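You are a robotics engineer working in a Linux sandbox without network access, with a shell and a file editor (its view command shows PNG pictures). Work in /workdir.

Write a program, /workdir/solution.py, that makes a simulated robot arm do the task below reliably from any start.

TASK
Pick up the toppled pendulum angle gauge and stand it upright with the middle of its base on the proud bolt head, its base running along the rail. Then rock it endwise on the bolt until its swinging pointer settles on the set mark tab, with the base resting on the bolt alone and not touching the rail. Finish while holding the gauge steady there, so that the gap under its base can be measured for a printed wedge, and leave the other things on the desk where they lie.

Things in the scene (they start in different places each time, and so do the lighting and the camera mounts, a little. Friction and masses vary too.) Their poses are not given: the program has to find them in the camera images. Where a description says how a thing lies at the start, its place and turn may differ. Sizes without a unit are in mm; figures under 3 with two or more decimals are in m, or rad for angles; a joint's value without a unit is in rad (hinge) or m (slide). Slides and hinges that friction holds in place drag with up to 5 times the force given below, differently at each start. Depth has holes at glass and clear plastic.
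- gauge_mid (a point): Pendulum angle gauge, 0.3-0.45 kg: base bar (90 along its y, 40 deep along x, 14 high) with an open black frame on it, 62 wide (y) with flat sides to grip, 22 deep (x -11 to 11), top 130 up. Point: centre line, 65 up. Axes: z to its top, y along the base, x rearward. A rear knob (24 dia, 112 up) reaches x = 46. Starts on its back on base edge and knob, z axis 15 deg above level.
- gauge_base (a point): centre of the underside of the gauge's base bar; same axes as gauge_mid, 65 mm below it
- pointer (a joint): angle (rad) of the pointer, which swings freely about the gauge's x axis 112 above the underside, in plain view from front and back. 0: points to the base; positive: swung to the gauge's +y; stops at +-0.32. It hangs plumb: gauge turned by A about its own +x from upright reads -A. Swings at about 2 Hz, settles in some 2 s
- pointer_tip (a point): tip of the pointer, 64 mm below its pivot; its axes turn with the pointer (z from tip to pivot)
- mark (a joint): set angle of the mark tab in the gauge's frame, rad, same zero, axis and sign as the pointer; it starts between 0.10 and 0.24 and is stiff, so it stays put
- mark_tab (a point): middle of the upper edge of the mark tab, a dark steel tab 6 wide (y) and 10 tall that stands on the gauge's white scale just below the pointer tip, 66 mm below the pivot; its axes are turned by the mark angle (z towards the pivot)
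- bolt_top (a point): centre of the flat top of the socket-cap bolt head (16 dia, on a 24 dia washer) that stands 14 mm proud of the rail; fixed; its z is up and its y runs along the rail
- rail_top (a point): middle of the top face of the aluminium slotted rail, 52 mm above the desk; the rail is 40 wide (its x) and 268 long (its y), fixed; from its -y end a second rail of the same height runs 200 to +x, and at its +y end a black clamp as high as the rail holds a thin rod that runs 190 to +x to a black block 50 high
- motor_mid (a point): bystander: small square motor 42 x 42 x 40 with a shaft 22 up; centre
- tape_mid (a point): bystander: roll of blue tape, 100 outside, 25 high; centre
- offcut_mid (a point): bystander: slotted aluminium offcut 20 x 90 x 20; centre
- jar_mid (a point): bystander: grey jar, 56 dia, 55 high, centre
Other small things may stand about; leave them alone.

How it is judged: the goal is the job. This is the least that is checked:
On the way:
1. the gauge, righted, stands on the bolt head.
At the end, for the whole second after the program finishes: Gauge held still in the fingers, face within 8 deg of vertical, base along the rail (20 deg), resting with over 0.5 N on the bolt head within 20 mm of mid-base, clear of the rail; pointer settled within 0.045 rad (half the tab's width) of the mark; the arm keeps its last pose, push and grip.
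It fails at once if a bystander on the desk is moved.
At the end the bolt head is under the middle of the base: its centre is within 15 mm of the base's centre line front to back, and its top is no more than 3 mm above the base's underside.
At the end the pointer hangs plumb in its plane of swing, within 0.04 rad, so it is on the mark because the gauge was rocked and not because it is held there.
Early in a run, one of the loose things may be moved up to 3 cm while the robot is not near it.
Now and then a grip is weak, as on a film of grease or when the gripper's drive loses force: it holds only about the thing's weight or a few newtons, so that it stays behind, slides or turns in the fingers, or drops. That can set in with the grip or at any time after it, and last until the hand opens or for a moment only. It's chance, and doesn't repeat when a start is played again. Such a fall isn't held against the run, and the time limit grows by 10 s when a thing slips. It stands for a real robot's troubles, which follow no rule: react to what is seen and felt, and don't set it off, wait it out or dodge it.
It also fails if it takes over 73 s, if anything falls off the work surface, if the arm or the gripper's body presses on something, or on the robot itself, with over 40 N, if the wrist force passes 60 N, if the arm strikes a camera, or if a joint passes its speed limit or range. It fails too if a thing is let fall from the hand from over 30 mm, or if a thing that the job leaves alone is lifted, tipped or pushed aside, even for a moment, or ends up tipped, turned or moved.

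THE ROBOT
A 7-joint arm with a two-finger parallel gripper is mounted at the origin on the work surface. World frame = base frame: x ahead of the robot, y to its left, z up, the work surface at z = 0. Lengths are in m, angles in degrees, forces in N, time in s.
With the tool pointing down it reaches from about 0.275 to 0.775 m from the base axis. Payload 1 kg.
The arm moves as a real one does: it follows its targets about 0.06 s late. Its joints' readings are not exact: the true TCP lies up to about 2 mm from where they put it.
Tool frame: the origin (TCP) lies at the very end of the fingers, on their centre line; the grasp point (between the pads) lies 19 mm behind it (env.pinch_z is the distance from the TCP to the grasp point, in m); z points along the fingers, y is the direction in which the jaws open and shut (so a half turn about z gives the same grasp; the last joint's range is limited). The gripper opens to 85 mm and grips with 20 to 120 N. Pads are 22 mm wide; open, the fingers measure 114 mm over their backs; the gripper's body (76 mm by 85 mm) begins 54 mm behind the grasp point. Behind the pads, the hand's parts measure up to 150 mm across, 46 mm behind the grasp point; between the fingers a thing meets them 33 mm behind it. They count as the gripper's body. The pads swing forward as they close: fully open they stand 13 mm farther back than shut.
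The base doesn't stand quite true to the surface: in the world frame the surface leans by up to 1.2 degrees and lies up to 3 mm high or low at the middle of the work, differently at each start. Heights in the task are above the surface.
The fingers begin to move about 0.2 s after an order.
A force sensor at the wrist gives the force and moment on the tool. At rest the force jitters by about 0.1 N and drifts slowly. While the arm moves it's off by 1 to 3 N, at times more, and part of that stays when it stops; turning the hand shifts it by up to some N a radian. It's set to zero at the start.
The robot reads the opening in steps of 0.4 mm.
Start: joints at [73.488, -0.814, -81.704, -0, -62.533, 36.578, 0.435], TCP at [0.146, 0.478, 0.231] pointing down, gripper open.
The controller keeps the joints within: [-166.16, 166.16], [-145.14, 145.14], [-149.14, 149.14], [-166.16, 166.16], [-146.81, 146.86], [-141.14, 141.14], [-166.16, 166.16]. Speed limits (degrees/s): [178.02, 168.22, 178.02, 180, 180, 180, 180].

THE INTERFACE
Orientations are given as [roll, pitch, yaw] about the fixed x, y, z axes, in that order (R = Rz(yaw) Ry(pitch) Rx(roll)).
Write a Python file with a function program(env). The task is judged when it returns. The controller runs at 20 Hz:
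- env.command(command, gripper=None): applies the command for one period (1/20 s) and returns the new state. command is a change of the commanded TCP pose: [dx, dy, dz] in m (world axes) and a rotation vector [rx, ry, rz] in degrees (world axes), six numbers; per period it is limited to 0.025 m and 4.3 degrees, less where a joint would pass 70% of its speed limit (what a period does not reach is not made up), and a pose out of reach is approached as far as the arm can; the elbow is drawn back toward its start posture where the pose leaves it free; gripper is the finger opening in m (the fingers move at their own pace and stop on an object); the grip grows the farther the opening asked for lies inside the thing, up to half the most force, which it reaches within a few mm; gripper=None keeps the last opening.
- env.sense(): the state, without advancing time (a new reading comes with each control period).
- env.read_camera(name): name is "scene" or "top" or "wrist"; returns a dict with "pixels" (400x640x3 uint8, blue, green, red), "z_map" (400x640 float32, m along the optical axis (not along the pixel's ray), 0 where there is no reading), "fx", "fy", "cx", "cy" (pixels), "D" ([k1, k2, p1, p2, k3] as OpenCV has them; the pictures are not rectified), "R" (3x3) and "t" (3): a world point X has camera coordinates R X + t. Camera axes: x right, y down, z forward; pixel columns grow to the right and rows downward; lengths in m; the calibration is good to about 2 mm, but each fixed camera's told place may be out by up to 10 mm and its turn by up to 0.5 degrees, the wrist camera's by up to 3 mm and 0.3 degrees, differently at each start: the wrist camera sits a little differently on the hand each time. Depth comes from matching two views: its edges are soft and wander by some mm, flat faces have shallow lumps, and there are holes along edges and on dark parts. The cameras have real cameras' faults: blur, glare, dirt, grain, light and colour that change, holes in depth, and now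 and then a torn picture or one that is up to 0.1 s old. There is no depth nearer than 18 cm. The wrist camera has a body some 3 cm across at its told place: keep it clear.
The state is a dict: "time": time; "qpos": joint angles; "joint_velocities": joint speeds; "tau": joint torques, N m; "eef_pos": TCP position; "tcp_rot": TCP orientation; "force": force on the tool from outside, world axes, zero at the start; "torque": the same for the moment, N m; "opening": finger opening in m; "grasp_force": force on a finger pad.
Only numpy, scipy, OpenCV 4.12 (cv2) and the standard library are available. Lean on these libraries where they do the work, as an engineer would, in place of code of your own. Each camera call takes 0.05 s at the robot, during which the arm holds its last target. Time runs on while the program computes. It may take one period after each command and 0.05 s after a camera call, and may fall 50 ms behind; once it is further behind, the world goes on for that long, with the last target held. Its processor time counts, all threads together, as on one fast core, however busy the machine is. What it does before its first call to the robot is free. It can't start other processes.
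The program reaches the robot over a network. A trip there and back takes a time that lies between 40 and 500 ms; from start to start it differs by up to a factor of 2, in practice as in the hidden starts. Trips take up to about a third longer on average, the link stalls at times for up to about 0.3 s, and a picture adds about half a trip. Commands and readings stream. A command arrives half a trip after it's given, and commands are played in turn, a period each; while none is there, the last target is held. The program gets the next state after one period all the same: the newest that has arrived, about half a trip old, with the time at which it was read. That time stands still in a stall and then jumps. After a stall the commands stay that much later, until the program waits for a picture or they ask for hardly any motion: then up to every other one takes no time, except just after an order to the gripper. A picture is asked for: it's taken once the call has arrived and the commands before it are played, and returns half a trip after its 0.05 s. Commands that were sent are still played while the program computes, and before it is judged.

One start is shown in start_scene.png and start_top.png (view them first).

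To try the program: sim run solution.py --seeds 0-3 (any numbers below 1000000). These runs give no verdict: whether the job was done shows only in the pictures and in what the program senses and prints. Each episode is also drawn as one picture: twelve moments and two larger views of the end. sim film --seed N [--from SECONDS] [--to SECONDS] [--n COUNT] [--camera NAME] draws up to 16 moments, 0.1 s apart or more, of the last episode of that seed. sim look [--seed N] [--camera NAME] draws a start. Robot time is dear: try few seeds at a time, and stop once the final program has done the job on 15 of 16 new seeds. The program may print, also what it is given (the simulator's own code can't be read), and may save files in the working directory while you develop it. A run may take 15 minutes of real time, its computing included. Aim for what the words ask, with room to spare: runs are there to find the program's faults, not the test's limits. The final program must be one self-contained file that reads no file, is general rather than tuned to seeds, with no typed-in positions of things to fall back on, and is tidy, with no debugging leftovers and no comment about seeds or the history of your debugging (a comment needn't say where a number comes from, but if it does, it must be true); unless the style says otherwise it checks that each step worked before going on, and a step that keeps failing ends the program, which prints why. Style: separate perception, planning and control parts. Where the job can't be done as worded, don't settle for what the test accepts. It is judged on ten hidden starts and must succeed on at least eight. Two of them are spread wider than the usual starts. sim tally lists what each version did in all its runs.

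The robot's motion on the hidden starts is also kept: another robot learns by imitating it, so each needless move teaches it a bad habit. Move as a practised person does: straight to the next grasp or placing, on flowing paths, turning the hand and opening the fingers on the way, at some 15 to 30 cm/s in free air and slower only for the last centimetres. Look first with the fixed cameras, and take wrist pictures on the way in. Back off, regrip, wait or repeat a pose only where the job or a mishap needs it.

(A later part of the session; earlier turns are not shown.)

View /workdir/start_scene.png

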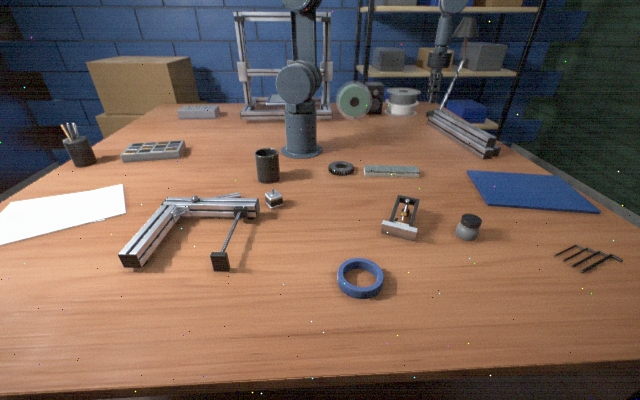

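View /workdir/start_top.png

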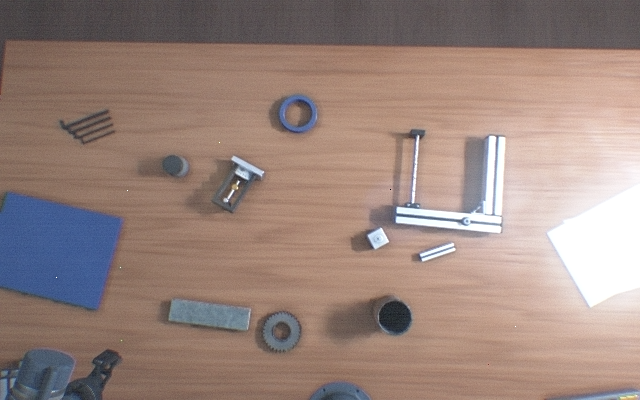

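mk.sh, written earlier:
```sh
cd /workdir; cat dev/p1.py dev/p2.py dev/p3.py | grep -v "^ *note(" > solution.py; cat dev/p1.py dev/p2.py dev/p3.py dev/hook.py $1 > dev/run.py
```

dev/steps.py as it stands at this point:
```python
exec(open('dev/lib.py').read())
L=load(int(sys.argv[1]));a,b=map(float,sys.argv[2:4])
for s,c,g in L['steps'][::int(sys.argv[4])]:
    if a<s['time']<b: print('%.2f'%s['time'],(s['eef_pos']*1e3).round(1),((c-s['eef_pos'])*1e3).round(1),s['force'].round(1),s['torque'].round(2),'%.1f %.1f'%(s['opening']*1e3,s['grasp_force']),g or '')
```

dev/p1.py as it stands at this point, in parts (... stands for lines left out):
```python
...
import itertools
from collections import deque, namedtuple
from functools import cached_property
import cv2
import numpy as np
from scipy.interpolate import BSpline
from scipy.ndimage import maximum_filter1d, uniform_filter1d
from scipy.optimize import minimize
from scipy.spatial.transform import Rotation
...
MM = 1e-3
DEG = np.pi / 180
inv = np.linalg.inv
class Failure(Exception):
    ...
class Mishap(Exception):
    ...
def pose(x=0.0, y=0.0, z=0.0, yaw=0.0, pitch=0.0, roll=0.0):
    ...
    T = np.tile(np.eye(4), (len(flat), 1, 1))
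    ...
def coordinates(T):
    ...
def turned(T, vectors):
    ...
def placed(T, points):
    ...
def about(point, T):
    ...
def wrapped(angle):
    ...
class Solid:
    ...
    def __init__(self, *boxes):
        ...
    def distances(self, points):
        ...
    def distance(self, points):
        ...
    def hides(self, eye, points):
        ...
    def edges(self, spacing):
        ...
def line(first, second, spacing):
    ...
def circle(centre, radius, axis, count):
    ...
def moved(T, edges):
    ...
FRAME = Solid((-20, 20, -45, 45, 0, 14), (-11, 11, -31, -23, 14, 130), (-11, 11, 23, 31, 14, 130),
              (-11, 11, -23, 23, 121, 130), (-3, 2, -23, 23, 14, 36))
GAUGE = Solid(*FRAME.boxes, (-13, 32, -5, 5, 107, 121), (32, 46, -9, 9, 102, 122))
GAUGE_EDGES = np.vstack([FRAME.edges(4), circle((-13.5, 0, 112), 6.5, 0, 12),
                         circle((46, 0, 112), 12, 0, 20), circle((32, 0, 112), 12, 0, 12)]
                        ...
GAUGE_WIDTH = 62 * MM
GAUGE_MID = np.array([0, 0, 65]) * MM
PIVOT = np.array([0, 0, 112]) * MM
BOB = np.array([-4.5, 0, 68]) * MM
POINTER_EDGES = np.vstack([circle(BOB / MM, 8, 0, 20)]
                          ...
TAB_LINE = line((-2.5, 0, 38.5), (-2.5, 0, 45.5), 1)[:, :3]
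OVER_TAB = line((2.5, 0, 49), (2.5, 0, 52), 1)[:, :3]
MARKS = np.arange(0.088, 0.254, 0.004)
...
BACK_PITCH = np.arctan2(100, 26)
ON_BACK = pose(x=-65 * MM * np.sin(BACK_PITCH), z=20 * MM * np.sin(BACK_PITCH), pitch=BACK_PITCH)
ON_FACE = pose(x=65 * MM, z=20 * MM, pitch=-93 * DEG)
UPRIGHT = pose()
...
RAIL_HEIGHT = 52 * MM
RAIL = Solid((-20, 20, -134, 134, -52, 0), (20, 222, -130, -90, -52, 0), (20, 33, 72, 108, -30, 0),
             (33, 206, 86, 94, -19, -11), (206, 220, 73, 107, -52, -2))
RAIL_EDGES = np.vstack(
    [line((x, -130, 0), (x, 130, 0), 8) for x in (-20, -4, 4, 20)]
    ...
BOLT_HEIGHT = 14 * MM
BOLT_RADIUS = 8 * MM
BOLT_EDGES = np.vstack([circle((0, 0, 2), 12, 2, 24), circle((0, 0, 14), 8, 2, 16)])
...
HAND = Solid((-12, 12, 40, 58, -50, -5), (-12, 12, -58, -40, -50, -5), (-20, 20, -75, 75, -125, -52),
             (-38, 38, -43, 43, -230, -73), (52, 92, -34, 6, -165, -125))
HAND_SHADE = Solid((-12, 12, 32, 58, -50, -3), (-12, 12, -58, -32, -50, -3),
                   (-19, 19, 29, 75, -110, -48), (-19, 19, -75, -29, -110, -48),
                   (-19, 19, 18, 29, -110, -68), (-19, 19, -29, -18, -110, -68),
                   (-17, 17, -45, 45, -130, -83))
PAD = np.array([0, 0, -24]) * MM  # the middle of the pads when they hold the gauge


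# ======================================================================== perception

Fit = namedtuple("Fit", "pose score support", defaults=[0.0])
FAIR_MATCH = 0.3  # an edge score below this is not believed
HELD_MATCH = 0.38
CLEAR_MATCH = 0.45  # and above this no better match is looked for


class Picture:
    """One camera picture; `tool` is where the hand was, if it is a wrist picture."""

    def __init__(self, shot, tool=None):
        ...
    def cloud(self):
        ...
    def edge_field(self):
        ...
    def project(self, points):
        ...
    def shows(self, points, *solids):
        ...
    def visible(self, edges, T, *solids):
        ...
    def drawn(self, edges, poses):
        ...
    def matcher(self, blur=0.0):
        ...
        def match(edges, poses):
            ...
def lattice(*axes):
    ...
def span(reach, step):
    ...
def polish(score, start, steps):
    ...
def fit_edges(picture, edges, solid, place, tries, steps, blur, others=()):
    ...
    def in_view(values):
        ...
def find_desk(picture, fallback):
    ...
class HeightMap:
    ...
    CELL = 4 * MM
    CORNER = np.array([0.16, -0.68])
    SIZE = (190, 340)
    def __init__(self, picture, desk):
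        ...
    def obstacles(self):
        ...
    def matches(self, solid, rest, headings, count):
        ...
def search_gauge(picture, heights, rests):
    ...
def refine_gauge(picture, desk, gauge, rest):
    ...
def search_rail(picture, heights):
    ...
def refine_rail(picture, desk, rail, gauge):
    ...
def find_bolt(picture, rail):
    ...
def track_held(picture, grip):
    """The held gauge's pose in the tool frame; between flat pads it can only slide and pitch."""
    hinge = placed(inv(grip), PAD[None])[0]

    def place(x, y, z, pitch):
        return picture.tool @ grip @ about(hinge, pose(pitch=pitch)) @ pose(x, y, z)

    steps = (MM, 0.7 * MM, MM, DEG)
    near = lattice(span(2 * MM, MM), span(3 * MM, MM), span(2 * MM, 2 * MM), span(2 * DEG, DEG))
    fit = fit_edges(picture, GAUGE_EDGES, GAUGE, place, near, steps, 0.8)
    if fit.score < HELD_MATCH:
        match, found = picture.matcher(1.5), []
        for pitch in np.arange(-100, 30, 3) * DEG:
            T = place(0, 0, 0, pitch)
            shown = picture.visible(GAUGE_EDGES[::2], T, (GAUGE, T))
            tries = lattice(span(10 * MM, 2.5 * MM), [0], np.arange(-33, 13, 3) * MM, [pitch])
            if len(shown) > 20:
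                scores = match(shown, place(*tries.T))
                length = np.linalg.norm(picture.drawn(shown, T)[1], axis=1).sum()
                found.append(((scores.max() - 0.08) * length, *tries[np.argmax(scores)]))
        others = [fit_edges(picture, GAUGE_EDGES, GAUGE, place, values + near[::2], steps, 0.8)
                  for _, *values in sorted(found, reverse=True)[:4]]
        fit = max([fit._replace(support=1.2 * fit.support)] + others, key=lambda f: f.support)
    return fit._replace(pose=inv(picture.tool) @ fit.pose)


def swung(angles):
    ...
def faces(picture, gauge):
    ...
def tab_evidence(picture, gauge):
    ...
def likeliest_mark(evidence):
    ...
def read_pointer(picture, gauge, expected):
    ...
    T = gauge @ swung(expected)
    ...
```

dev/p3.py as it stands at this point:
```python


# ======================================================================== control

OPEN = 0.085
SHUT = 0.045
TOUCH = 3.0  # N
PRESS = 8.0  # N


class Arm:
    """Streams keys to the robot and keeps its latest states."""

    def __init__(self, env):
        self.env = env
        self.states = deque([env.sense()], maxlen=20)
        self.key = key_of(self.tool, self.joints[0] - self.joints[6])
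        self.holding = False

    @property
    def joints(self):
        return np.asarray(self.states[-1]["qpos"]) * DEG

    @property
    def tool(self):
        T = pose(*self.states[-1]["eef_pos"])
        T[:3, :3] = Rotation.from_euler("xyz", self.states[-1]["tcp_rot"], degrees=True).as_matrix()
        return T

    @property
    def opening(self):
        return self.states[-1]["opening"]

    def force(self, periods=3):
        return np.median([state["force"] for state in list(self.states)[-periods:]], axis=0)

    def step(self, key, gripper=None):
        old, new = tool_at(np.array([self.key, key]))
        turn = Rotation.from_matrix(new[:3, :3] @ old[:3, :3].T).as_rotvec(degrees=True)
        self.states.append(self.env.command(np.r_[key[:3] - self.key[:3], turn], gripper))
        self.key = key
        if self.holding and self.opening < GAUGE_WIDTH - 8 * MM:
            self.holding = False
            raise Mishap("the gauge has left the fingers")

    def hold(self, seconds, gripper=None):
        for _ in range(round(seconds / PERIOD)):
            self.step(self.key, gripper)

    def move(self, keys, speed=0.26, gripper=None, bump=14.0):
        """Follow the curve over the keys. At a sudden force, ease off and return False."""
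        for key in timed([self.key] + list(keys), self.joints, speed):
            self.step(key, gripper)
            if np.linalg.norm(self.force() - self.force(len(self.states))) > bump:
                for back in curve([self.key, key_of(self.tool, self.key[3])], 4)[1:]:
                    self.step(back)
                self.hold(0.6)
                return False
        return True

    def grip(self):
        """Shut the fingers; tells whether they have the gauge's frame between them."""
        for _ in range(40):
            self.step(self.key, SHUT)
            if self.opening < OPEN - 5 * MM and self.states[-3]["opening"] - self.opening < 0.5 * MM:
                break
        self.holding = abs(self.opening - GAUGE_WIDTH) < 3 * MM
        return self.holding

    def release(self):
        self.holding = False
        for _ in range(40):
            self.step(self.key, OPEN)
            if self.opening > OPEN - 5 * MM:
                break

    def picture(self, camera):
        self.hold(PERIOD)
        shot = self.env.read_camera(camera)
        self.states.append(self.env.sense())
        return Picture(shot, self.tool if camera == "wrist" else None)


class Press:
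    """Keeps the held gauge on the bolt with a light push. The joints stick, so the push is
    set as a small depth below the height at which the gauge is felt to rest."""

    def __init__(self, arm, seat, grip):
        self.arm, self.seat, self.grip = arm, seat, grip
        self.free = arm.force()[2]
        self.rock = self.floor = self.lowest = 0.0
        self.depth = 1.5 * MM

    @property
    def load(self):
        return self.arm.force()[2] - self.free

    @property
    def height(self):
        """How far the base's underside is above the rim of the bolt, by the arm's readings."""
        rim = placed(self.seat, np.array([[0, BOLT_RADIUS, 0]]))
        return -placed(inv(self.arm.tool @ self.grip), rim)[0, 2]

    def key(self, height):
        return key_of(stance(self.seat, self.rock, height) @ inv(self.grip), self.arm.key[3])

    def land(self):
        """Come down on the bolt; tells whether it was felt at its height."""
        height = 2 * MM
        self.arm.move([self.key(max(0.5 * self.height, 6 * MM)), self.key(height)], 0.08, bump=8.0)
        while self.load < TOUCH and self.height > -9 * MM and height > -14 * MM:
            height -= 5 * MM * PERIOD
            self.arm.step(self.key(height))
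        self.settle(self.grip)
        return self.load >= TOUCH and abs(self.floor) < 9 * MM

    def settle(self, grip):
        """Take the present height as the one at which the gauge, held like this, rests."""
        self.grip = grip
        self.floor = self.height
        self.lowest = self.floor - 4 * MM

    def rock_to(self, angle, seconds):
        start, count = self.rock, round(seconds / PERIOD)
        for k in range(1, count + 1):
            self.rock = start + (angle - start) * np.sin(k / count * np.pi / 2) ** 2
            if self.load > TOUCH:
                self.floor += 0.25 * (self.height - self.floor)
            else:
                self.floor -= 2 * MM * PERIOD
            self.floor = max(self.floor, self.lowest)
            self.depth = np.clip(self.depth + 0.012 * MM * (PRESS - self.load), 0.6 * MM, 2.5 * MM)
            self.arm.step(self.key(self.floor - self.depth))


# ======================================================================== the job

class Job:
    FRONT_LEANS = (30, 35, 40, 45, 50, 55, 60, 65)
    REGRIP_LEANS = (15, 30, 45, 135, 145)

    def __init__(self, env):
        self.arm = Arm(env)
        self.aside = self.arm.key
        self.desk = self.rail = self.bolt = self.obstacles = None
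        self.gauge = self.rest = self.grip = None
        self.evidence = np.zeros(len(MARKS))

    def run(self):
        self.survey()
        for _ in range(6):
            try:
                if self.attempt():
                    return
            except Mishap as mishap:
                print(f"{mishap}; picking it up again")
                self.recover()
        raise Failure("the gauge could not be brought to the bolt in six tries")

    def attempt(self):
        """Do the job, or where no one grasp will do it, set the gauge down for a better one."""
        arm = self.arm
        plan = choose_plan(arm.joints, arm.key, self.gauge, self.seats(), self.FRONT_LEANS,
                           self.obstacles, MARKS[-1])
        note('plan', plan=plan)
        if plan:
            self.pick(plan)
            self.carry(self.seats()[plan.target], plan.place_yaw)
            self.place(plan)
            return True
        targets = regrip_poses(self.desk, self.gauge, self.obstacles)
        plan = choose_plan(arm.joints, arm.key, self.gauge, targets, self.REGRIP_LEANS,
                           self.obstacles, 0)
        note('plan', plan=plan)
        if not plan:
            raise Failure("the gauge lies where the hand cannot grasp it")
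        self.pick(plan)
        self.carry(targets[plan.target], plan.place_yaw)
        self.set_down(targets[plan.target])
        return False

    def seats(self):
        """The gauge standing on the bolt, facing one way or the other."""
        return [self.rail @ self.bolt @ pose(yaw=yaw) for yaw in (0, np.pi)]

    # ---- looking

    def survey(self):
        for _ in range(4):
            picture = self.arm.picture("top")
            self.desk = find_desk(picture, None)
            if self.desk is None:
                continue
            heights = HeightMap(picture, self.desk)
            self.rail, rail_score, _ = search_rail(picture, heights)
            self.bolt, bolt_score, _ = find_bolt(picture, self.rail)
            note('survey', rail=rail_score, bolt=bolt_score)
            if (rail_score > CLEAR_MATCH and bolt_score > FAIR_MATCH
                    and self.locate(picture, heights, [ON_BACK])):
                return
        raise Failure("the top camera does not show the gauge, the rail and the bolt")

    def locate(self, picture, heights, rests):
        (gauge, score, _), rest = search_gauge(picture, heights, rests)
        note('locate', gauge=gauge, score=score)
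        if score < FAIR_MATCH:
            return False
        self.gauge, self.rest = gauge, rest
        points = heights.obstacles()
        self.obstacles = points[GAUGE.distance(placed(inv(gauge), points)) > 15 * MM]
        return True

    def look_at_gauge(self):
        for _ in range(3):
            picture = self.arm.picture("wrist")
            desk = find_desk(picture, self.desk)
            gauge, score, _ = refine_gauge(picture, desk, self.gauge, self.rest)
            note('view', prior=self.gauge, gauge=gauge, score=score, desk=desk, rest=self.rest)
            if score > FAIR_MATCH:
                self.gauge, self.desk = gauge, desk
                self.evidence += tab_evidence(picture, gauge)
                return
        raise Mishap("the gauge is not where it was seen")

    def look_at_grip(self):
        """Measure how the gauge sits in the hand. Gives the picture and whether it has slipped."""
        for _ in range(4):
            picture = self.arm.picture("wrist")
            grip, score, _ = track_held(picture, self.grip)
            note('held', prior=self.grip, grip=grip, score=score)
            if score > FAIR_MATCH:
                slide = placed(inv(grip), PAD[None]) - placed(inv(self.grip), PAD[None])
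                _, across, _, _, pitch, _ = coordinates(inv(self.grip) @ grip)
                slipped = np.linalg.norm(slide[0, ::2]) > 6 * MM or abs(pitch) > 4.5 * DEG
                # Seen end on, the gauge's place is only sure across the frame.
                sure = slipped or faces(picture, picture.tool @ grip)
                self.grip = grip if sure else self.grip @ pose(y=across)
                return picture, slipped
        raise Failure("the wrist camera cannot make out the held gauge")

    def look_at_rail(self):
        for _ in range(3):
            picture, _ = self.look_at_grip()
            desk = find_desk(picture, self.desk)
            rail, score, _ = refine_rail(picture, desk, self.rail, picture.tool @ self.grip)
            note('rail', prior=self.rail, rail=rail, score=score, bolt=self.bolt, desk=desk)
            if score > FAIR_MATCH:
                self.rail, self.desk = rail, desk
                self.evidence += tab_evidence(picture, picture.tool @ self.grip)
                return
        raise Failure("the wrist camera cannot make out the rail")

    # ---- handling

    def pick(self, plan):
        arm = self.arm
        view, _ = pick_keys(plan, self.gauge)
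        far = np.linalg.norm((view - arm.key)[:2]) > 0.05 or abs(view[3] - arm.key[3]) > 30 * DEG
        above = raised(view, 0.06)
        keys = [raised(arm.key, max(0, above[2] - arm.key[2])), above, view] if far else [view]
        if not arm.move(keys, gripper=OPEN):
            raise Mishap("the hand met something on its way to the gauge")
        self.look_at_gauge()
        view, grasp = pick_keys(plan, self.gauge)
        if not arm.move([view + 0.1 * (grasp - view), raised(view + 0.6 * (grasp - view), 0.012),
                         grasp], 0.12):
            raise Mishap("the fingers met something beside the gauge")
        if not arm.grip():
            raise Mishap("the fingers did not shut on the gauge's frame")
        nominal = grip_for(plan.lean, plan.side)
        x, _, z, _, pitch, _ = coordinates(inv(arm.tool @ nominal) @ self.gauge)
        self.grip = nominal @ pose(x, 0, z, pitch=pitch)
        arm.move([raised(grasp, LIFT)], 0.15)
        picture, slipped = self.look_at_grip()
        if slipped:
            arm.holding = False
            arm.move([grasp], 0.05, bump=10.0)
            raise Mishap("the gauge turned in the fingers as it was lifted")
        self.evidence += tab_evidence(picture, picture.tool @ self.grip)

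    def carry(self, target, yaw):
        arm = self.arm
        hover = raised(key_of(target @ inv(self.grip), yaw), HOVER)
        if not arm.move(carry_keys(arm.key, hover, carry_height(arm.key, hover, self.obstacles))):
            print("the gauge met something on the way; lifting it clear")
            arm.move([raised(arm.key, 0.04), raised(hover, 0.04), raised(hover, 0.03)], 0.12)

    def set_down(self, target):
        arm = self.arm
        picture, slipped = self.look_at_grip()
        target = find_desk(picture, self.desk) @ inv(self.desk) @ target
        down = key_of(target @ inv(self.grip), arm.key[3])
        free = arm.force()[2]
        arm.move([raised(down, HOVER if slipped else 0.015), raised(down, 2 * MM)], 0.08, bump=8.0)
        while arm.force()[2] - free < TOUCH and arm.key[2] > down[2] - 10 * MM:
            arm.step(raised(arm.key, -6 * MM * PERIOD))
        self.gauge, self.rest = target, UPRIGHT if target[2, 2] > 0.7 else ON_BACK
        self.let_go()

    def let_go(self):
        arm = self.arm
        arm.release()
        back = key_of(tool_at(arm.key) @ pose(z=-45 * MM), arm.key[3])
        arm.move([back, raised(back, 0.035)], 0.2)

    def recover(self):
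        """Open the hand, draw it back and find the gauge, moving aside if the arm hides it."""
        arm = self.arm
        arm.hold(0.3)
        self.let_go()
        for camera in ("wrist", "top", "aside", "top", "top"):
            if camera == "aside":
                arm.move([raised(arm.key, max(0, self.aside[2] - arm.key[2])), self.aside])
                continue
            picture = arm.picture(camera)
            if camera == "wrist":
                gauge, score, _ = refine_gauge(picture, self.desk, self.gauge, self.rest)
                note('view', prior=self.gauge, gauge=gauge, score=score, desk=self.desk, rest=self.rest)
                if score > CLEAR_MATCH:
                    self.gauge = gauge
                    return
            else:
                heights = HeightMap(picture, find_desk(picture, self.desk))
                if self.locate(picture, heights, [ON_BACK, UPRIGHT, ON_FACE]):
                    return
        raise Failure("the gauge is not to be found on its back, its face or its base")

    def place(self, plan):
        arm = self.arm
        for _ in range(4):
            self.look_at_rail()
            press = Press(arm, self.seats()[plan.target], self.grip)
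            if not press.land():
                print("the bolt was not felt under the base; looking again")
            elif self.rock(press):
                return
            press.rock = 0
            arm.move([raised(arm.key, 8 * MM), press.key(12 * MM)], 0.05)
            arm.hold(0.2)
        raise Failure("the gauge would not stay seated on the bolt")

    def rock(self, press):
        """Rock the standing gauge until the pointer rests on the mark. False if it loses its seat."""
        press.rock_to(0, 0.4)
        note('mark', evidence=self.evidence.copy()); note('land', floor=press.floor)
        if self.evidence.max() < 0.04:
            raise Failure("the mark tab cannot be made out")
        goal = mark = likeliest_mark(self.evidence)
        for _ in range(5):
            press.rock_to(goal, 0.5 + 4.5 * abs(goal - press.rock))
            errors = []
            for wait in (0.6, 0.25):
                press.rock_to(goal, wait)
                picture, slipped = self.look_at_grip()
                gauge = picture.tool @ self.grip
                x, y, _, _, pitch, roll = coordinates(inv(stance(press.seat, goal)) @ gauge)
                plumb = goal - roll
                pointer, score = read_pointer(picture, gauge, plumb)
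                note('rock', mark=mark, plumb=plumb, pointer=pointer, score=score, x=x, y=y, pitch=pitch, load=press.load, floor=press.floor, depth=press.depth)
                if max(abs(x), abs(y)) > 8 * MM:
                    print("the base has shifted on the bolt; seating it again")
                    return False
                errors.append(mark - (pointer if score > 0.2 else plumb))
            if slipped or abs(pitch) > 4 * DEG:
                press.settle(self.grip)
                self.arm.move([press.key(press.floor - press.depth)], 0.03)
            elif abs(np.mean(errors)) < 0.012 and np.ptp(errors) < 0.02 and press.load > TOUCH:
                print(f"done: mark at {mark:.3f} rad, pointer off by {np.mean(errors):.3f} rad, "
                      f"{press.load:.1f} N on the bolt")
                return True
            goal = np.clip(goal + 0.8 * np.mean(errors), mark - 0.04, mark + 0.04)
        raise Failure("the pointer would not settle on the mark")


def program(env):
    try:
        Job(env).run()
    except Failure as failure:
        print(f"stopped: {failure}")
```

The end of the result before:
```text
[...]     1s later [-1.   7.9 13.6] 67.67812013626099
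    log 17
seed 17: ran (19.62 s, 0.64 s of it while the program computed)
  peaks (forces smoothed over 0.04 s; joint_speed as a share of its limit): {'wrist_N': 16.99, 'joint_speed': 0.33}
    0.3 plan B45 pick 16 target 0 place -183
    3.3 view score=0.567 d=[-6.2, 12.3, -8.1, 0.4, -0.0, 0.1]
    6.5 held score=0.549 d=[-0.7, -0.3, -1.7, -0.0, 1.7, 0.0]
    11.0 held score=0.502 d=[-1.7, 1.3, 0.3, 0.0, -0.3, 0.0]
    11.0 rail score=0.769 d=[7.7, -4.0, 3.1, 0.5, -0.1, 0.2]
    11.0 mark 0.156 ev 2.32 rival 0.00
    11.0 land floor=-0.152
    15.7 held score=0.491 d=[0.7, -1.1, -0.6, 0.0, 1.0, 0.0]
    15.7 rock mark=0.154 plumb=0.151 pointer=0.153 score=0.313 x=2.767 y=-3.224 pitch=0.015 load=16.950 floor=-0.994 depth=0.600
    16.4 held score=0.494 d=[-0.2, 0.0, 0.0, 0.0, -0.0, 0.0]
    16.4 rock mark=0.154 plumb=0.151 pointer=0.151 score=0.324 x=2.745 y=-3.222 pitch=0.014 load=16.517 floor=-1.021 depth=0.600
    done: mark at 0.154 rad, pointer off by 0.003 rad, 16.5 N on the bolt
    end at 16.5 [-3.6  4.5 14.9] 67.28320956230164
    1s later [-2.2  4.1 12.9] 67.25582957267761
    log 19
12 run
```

```bash
cd /workdir; cat > dev/ends.py <<'E'
exec(open('dev/lib.py').read())
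o=[]
for k in map(int,sys.argv[1:]):
    L=load(k);N={kind:n for i,kind,n in L['notes']}
    if 'rail' not in N or L['pics'][-2][0]!='scene': continue
    p=pic(L,-2);w=pic(L,-1);g0=w.tool@N['held']['grip'];r0=N['rail']['rail'];T=lattice(span(.02,.002),span(.02,.002),span(.02,.004))
    r=fit_edges(p,RAIL_EDGES,RAIL,lambda x,y,z:pose(x,y,z)@r0,T,(MM,MM,MM),.7,[(GAUGE,g0)]);sh=r.pose@inv(r0)
    g=fit_edges(p,GAUGE_EDGES,GAUGE,lambda x,y,z:sh@g0@pose(x,y,z*0),lattice(span(.004,.002),span(.008,.001),[0]),(MM,MM,MM),.7)
    rel=coordinates(inv(r.pose@N['rail']['bolt'])@g.pose);low=placed(inv(r.pose)@g.pose,FRAME.corners[:8])[:,2].min()
    print(k,'rail %.2f gauge %.2f'%(r.score,g.score),rel*([1e3]*3+[1/DEG]*3),'low %.1f'%(low*1e3))
    u,v=p.project(placed(g.pose,np.array([[0,0,.05]])))[0].astype(int)
    a=cv2.resize(p.pixels[v-40:v+30,u-35:u+35],(420,420),interpolation=cv2.INTER_CUBIC)
    u,v=w.project(placed(g0,np.array([[0,0,.045]])))[0].astype(int)
    b=cv2.resize(w.pixels[v-50:v+50,u-25:u+25],(210,420),interpolation=cv2.INTER_CUBIC);im=(255*(np.hstack([a,b])/255.)**.7).astype('u1');cv2.putText(im,str(k),(5,25),0,.8,(0,0,255),2);o.append(im)
o+=[o[0]*0]*(-len(o)%3)
cv2.imwrite('dev/o.png',np.vstack([np.hstack(o[i:i+3]) for i in range(0,len(o),3)]))
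E
python3 dev/ends.py $(seq 8 19); python3 - <<'E'
exec(open('dev/lib.py').read())
L=load(14);HELD_MATCH=1
for i,kind,n in L['notes']:
    if kind=='held':
        p=pic(L,i);f=track_held(p,n['prior']);print(i,n['score'],f.score,f.support,coordinates(inv(n['prior'])@f.pose)*([1e3]*3+[1/DEG]*3))
L=load(15)
for i,kind,n in L['notes']:
    if kind=='locate':print(coordinates(n['gauge']))
    if kind=='rail':print(coordinates(n['rail']@n['bolt']))
E
```

View /workdir/dev/o.png

```bash
cd /workdir; ls -t pics | head -14; python3 dev/steps.py 14 6.5 11 2
```

```text
8 rail 0.64 gauge 0.35 [   0.359   -1.277   -1.746 -179.991    0.211   -9.592] low 4.7
9 rail 0.55 gauge 0.32 [-11.634  -0.608  -2.617 179.812   0.462  -6.29 ] low 6.3
10 rail 0.62 gauge 0.42 [  -4.005    1.414   -1.915 -179.921    0.345   -8.661] low 5.2
11 rail 0.63 gauge 0.44 [ -4.677  -2.7    -1.591 179.687   0.484 -10.419] low 4.1
12 rail 0.46 gauge 0.23 [  3.194   4.124   1.259 179.975  -0.182 -11.003] low 6.6
13 rail 0.62 gauge 0.48 [-7.861  2.786 -3.452  0.126 -0.195 -5.814] low 5.9
14 rail 0.59 gauge 0.30 [ -3.88   -4.069  -2.73  179.802   0.053  -7.675] low 5.2
15 rail 0.66 gauge 0.39 [-7.428 -2.645 -4.024 -0.006  0.167 -8.355] low 3.4
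16 rail 0.67 gauge 0.40 [-2.922  0.03  -1.693 -0.275 -0.825 -6.512] low 6.9
17 rail 0.64 gauge 0.29 [ -4.225  -3.85    0.969  -0.488  -0.612 -11.633] low 5.7
18 rail 0.65 gauge 0.26 [  -2.198   -1.342   -1.171 -179.981   -0.334   -8.979] low 5.7
19 rail 0.61 gauge 0.29 [ 2.442 -3.731  0.152 -0.56   0.718 -8.654] low 7.1
2 0.5147187092255566 0.5147187092255566 548.526356743429 [-1.74   0.832 -2.34  -0.     0.74   0.   ]
3 0.38194084929602445 0.5543589785457796 466.2565131562524 [16.451  0.215  0.29   0.    -7.142  0.   ]
4 0.5483797839076918 0.5483797839076918 461.7761450056675 [10.957  0.164 -1.113 -0.    -7.235  0.   ]
5 0.538326257469161 0.538326257469161 522.3392258515299 [-0.347 -0.    -0.071  0.     0.186  0.   ]
6 0.510594899845724 0.510594899845724 491.5320045133434 [ 0.178  0.033 -0.086  0.    -0.035  0.   ]
7 0.5061237020090072 0.5061237020090072 485.4713453566779 [-0.037  0.001 -0.026 -0.     0.03   0.   ]
[ 0.656  0.285  0.02  -2.85   1.304 -0.019]
[ 0.651 -0.238  0.063 -0.178  0.019  0.007]
```

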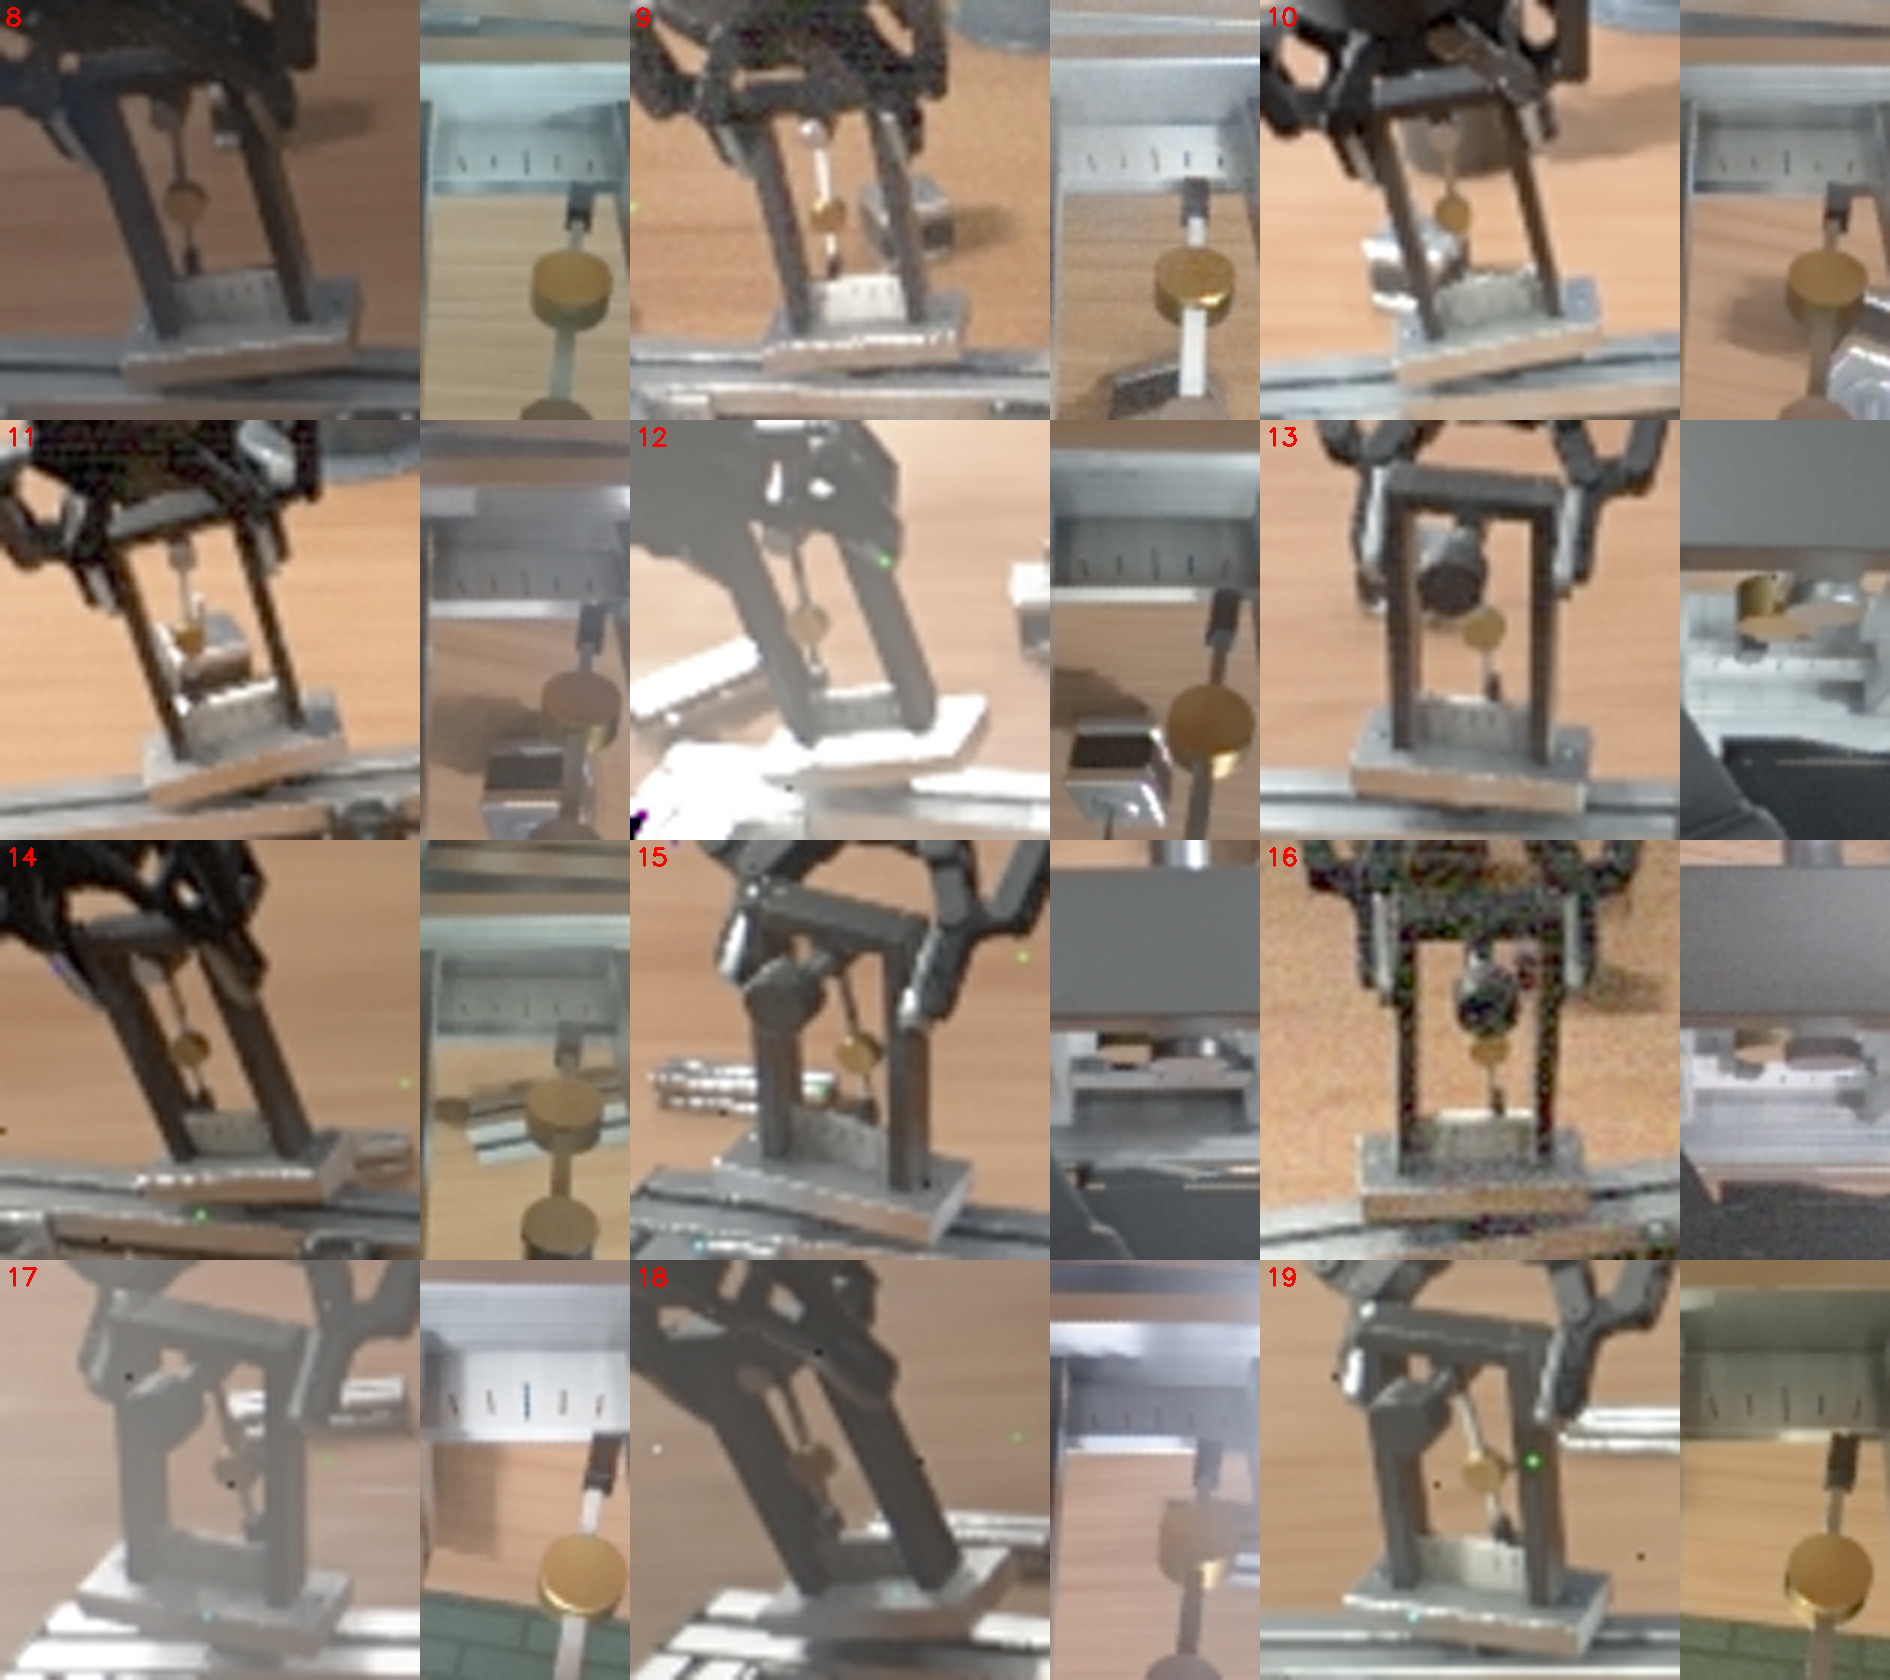

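```text
film_29_17.png
film_29_16.png
film_29_15.png
film_29_14.png
film_29_13.png
film_29_12.png
film_29_11.png
film_29_10.png
film_29_9.png
film_29_8.png
film_29_7.png
film_29_6.png
film_17_5.png
film_17_4.png
6.53 [603.3 135.6  35.3] [ 1.4 -1.4 22.7] [-0.9 -1.  -7. ] [-1.37  0.16  0.01] 61.4 68.8 
6.62 [604.  135.1  44. ] [ 0.7 -0.8 15.5] [-0.2 -1.  -6.3] [-1.34  0.14 -0.03] 61.4 68.8 
6.73 [604.6 134.8  55.7] [ 0.1 -0.6  3.9] [ 0.7 -0.7 -5. ] [-1.21  0.14  0.  ] 61.4 68.8 
7.24 [604.5 134.4  60.8] [ 0.2 -0.2 -0.6] [-0.3 -0.9 -5.8] [-1.25  0.18  0.03] 61.4 67.4 
7.30 [604.5 134.4  60.8] [ 0.2 -0.2  3.9] [-0.2 -1.7 -5.9] [-1.31  0.15 -0.01] 61.4 67.4 
7.43 [604.5 134.4  60.8] [ 0.2 -0.2 14.5] [ 0.1 -1.5 -5.8] [-1.27  0.15 -0.01] 61.4 67.4 
7.54 [604.3 134.6  61.5] [ 0.2 -0.7 30.6] [-0.4 -1.7 -6.5] [-1.35  0.16 -0.  ] 61.4 67.4 
7.63 [603.6 135.   66.8] [ 0.7 -2.1 46.5] [-0.7 -1.  -6.8] [-1.41  0.17  0.01] 61.4 67.4 
7.71 [603.4 134.8  76.8] [ 0.1 -4.6 59.3] [-0.3 -1.2 -6.7] [-1.38  0.18  0.02] 61.4 67.4 
7.85 [605.7 132.4 107.8] [-4.1 -8.1 49.3] [ 0.6 -1.6 -5. ] [-1.25  0.13 -0.06] 61.4 67.4 
7.95 [606.7 128.2 132.3] [ -7.9 -13.4  39.3] [-0.7 -0.4 -5.1] [-1.19  0.17 -0.04] 61.4 67.4 
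8.03 [605.8 123.8 150.8] [-10.6 -20.9  29.8] [-0.8 -2.1 -5.9] [-1.12  0.24 -0.02] 61.4 67.4 
8.14 [602.3 115.4 171.2] [-11.3 -26.5  15.3] [ 0.6 -0.8 -5.8] [-1.03  0.33 -0.03] 61.4 67.3 
8.21 [599.8 110.5 180.4] [-13.6 -37.4  10. ] [-0.7 -0.5 -3.6] [-0.81  0.37  0.06] 61.4 67.3 
8.35 [594.   93.2 189.5] [-12.9 -37.    3.4] [-1.2 -1.7 -5.7] [-0.85  0.46  0.01] 61.4 67.3 
8.45 [588.8  78.7 194.5] [-13.2 -40.7  -0. ] [-1.1 -0.7 -3.9] [-0.64  0.37 -0.02] 61.4 67.3 
8.54 [582.4  64.2 194.8] [-12.6 -45.1   0.5] [-1.5 -1.5 -5.5] [-0.58  0.54  0.04] 61.4 67.2 
8.62 [578.   49.6 194.9] [-14.2 -50.3   0.8] [-1.4 -0.9 -4.2] [-0.53  0.44 -0.01] 61.4 67.2 
8.74 [571.5  28.3 198.4] [-13.9 -49.5  -2.5] [-1.6  0.5 -4.5] [-0.39  0.46  0.01] 61.4 67.2 
8.83 [567.   10.7 202. ] [-15.8 -53.   -6. ] [-1.4 -1.3 -3.1] [-0.26  0.36  0.01] 61.4 67.2 
8.94 [560.5 -10.8 202.8] [-15.9 -53.3  -6.8] [-1.8 -0.4 -3.5] [-0.17  0.31  0.02] 61.4 67.2 
9.04 [554.1 -30.9 202.4] [-16.3 -55.7  -6.5] [-2.3 -0.7 -3.8] [-0.13  0.22  0.  ] 61.4 67.2 
9.15 [547.2 -52.1 202.2] [-16.4 -57.4  -6.6] [-0.5 -0.4 -4.1] [0.01 0.11 0.01] 61.4 67.2 
9.25 [540.8 -74.  202.2] [-16.9 -58.7  -6.9] [-1.2 -0.6 -4.2] [0.02 0.01 0.01] 61.4 67.2 
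9.33 [535.3 -93.  202.1] [-18.6 -63.   -7.6] [-0.4  2.4 -4.5] [ 0.03 -0.1   0.02] 61.4 67.2 
9.44 [ 527.7 -118.   201.8] [-18.  -61.   -8.5] [-0.3  1.4 -3. ] [ 0.02 -0.25  0.01] 61.4 67.2 
9.55 [ 518.8 -143.1  201.1] [-15.3 -56.4  -9.7] [-0.2  0.9 -4.4] [ 0.01 -0.31  0.01] 61.4 67.2 
9.64 [ 512.6 -164.6  200.1] [-13.6 -50.  -11. ] [ 0.8  1.3 -4.4] [-0.04 -0.45  0.01] 61.4 67.2 
9.70 [ 508.9 -178.1  199.3] [-12.5 -44.8 -12.2] [ 0.4 -0.5 -4.7] [-0.08 -0.49  0.03] 61.4 67.2 
9.85 [ 500.8 -208.3  195.4] [ -5.3 -17.5  -9.3] [-0.2 -0.7 -3.1] [-0.23 -0.57  0.06] 61.4 67.2 
9.95 [ 497.4 -220.6  192.2] [-1.9 -5.6 -6.2] [-0.7 -0.5 -3.2] [-0.27 -0.6   0.07] 61.4 67.3 
10.46 [ 496.  -225.9  188.1] [-0.5 -0.3 -2.2] [ 0.3  1.2 -3.8] [-0.15 -0.62  0.02] 61.4 67.2 
10.54 [ 495.8 -225.9  187.4] [ 0.1 -0.4 -1.8] [ 0.4  0.7 -4.1] [-0.15 -0.63  0.01] 61.4 67.3 
10.67 [ 495.8 -225.9  186.8] [ 1.5 -0.7 -2.7] [ 0.2  1.  -3.8] [-0.13 -0.63  0.01] 61.4 67.3 
10.76 [ 495.8 -225.9  186.7] [ 4.  -1.2 -5.4] [ 0.   0.9 -3.7] [-0.14 -0.61  0.02] 61.4 67.2 
10.82 [ 495.9 -226.   186.5] [ 7.2 -1.9 -9.6] [ 0.   0.8 -3.5] [-0.14 -0.61  0.02] 61.4 67.2 
10.94 [ 496.5 -226.4  183.7] [  9.8  -2.2 -12.6] [ 0.4  0.8 -3.7] [-0.14 -0.61  0.01] 61.4 67.2
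```

```bash
cd /workdir; python3 - <<'E'
s=open('dev/p1.py').read()
def rep(a,b):
    global s
    assert a in s,a
    s=s.replace(a,b)
rep("HELD_MATCH = 0.38\n","")
a=s.index('    if fit.score < HELD_MATCH');b=s.index('def swung')
s=s[:a]+'''    if fit.score < CLEAR_MATCH:
        match, found = picture.matcher(1.5), []
        for pitch in np.arange(-99, 30, 3) * DEG:
            T = place(0, 0, 0, pitch)
            shown = picture.visible(GAUGE_EDGES[::3], T, (GAUGE, T))
            if len(shown) > 15:
                tries = lattice(span(9 * MM, 3 * MM), [0], np.arange(-33, 13, 3) * MM, [pitch])
                scores = match(shown, T @ pose(*tries.T[:3]))
                length = np.linalg.norm(picture.drawn(shown, T)[1], axis=1).sum()
                found.append(((scores.max() - 0.08) * length, *tries[np.argmax(scores)]))
        found.sort(reverse=True)
        rivals = [fit_edges(picture, GAUGE_EDGES, GAUGE, place, values + near[::2], steps, 0.8)
                  for rough, *values in found[:4] if rough > 0.8 * found[0][0]
                  and (abs(values[3]) > 4 * DEG or np.linalg.norm(values[:3]) > 5 * MM)]
        fit = max([fit._replace(support=1.15 * fit.support)] + rivals, key=lambda f: f.support)
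    return fit._replace(pose=inv(picture.tool) @ fit.pose)


'''+s[b:]
open('dev/p1.py','w').write(s)
s=open('dev/p3.py').read()
a=s.index('        for _ in range(5):\n            press.rock_to(goal, 0.5');b=s.index('def program')
s=s[:a]+'''        press.rock_to(goal, 0.5 + 4.5 * goal)
        press.rock_to(goal, 0.3)
        errors = []
        for _ in range(14):
            press.rock_to(goal, 0.25)
            picture, slipped = self.look_at_grip()
            gauge = picture.tool @ self.grip
            x, y, _, _, pitch, roll = coordinates(inv(stance(press.seat, goal)) @ gauge)
            pointer, score = read_pointer(picture, gauge, goal - roll)
            note('rock', mark=mark, plumb=goal - roll, pointer=pointer, score=score, x=x, y=y, pitch=pitch, load=press.load, floor=press.floor, depth=press.depth)
            # Where the hand hides the pointer, it is taken to hang plumb.
            errors.append(mark - (pointer if score > 0.2 else goal - roll))
            if max(abs(x), abs(y)) > 8 * MM:
                print("the base has shifted on the bolt; seating it again")
                return False
            if slipped or abs(pitch) > 4 * DEG:
                press.settle(self.grip)
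                self.arm.move([press.key(press.floor - press.depth)], 0.03)
                errors = []
            elif press.load < TOUCH + 1:
                errors = []
            elif len(errors) > 1 and abs(errors[-1] - errors[-2]) < 0.015:
                error = np.mean(errors[-2:])
                if abs(error) < 0.018:
                    print(f"done: mark at {mark:.3f} rad, pointer off by {error:.3f} rad, "
                          f"{press.load:.1f} N on the bolt")
                    return True
                goal = np.clip(goal + 0.8 * error, mark - 0.04, mark + 0.04)
                press.rock_to(goal, 0.8)
                errors = []
        raise Failure("the pointer would not settle on the mark with the base resting on the bolt")


'''+s[b:]
open('dev/p3.py','w').write(s)
E
sh dev/mk.sh; cat > dev/t4.py <<'E'
exec(open('dev/lib.py').read())
for k in map(int,sys.argv[1:]):
    L=load(k);ev=[];o=''
    for i,kind,n in L['notes']:
        if kind=='view': e=tab_evidence(pic(L,i),n['gauge']);o+=' view %.3f(%.2f/%.2f)'%(likeliest_mark(e),e.max(),e[abs(MARKS-MARKS[e.argmax()])>.05].max()) if e.max() else ' view none'
        if kind=='mark': o+=' final %.3f'%likeliest_mark(n['evidence'])
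        if kind=='held':
            p=pic(L,i);p.edge_field;t=time.time();f=track_held(p,n['prior']);d=coordinates(inv(n['grip'])@f.pose);o+=' %.2fs'%(time.time()-t)+('!%s'%d if abs(d[4])>.03 else '')
    print(k,o)
E
python3 dev/t4.py $(seq 2 19)
cat > dev/cal.py <<'E'
def _g(self):
    self.hold(1.0,SHUT)
    for c in (.060,.061,.0614,.0617,.062,.0622,.0625,.063):
        self.hold(.8,c);print(c,self.opening,self.states[-1]['grasp_force'])
    raise Failure('cal')
Arm.grip=_g
E
sh dev/mk.sh dev/cal.py; sim run dev/run.py --seeds 12 | grep "^    0.0"
```

```text
    0.06 0.060996 66.5908133983612
    0.061 0.061387000000000004 63.354095220565796
    0.0614 0.061387000000000004 37.970091104507446
    0.0617 0.061778 18.95141065120697
    0.062 0.062169 0.34982156474143267
    0.0622 0.062169 0.04733019392006099
    0.0625 0.06256 0.12973811477422714
    0.063 0.06295100000000001 0.0
Traceback (most recent call last):
  File "/workdir/dev/t4.py", line 6, in <module>
    if kind=='mark': o+=' final %.3f'%likeliest_mark(n['evidence'])
                                      ~~~~~~~~~~~~~~^^^^^^^^^^^^^^^
  File "<string>", line 481, in likeliest_mark
ValueError: operands could not be broadcast together with shapes (42,) (46,)
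```

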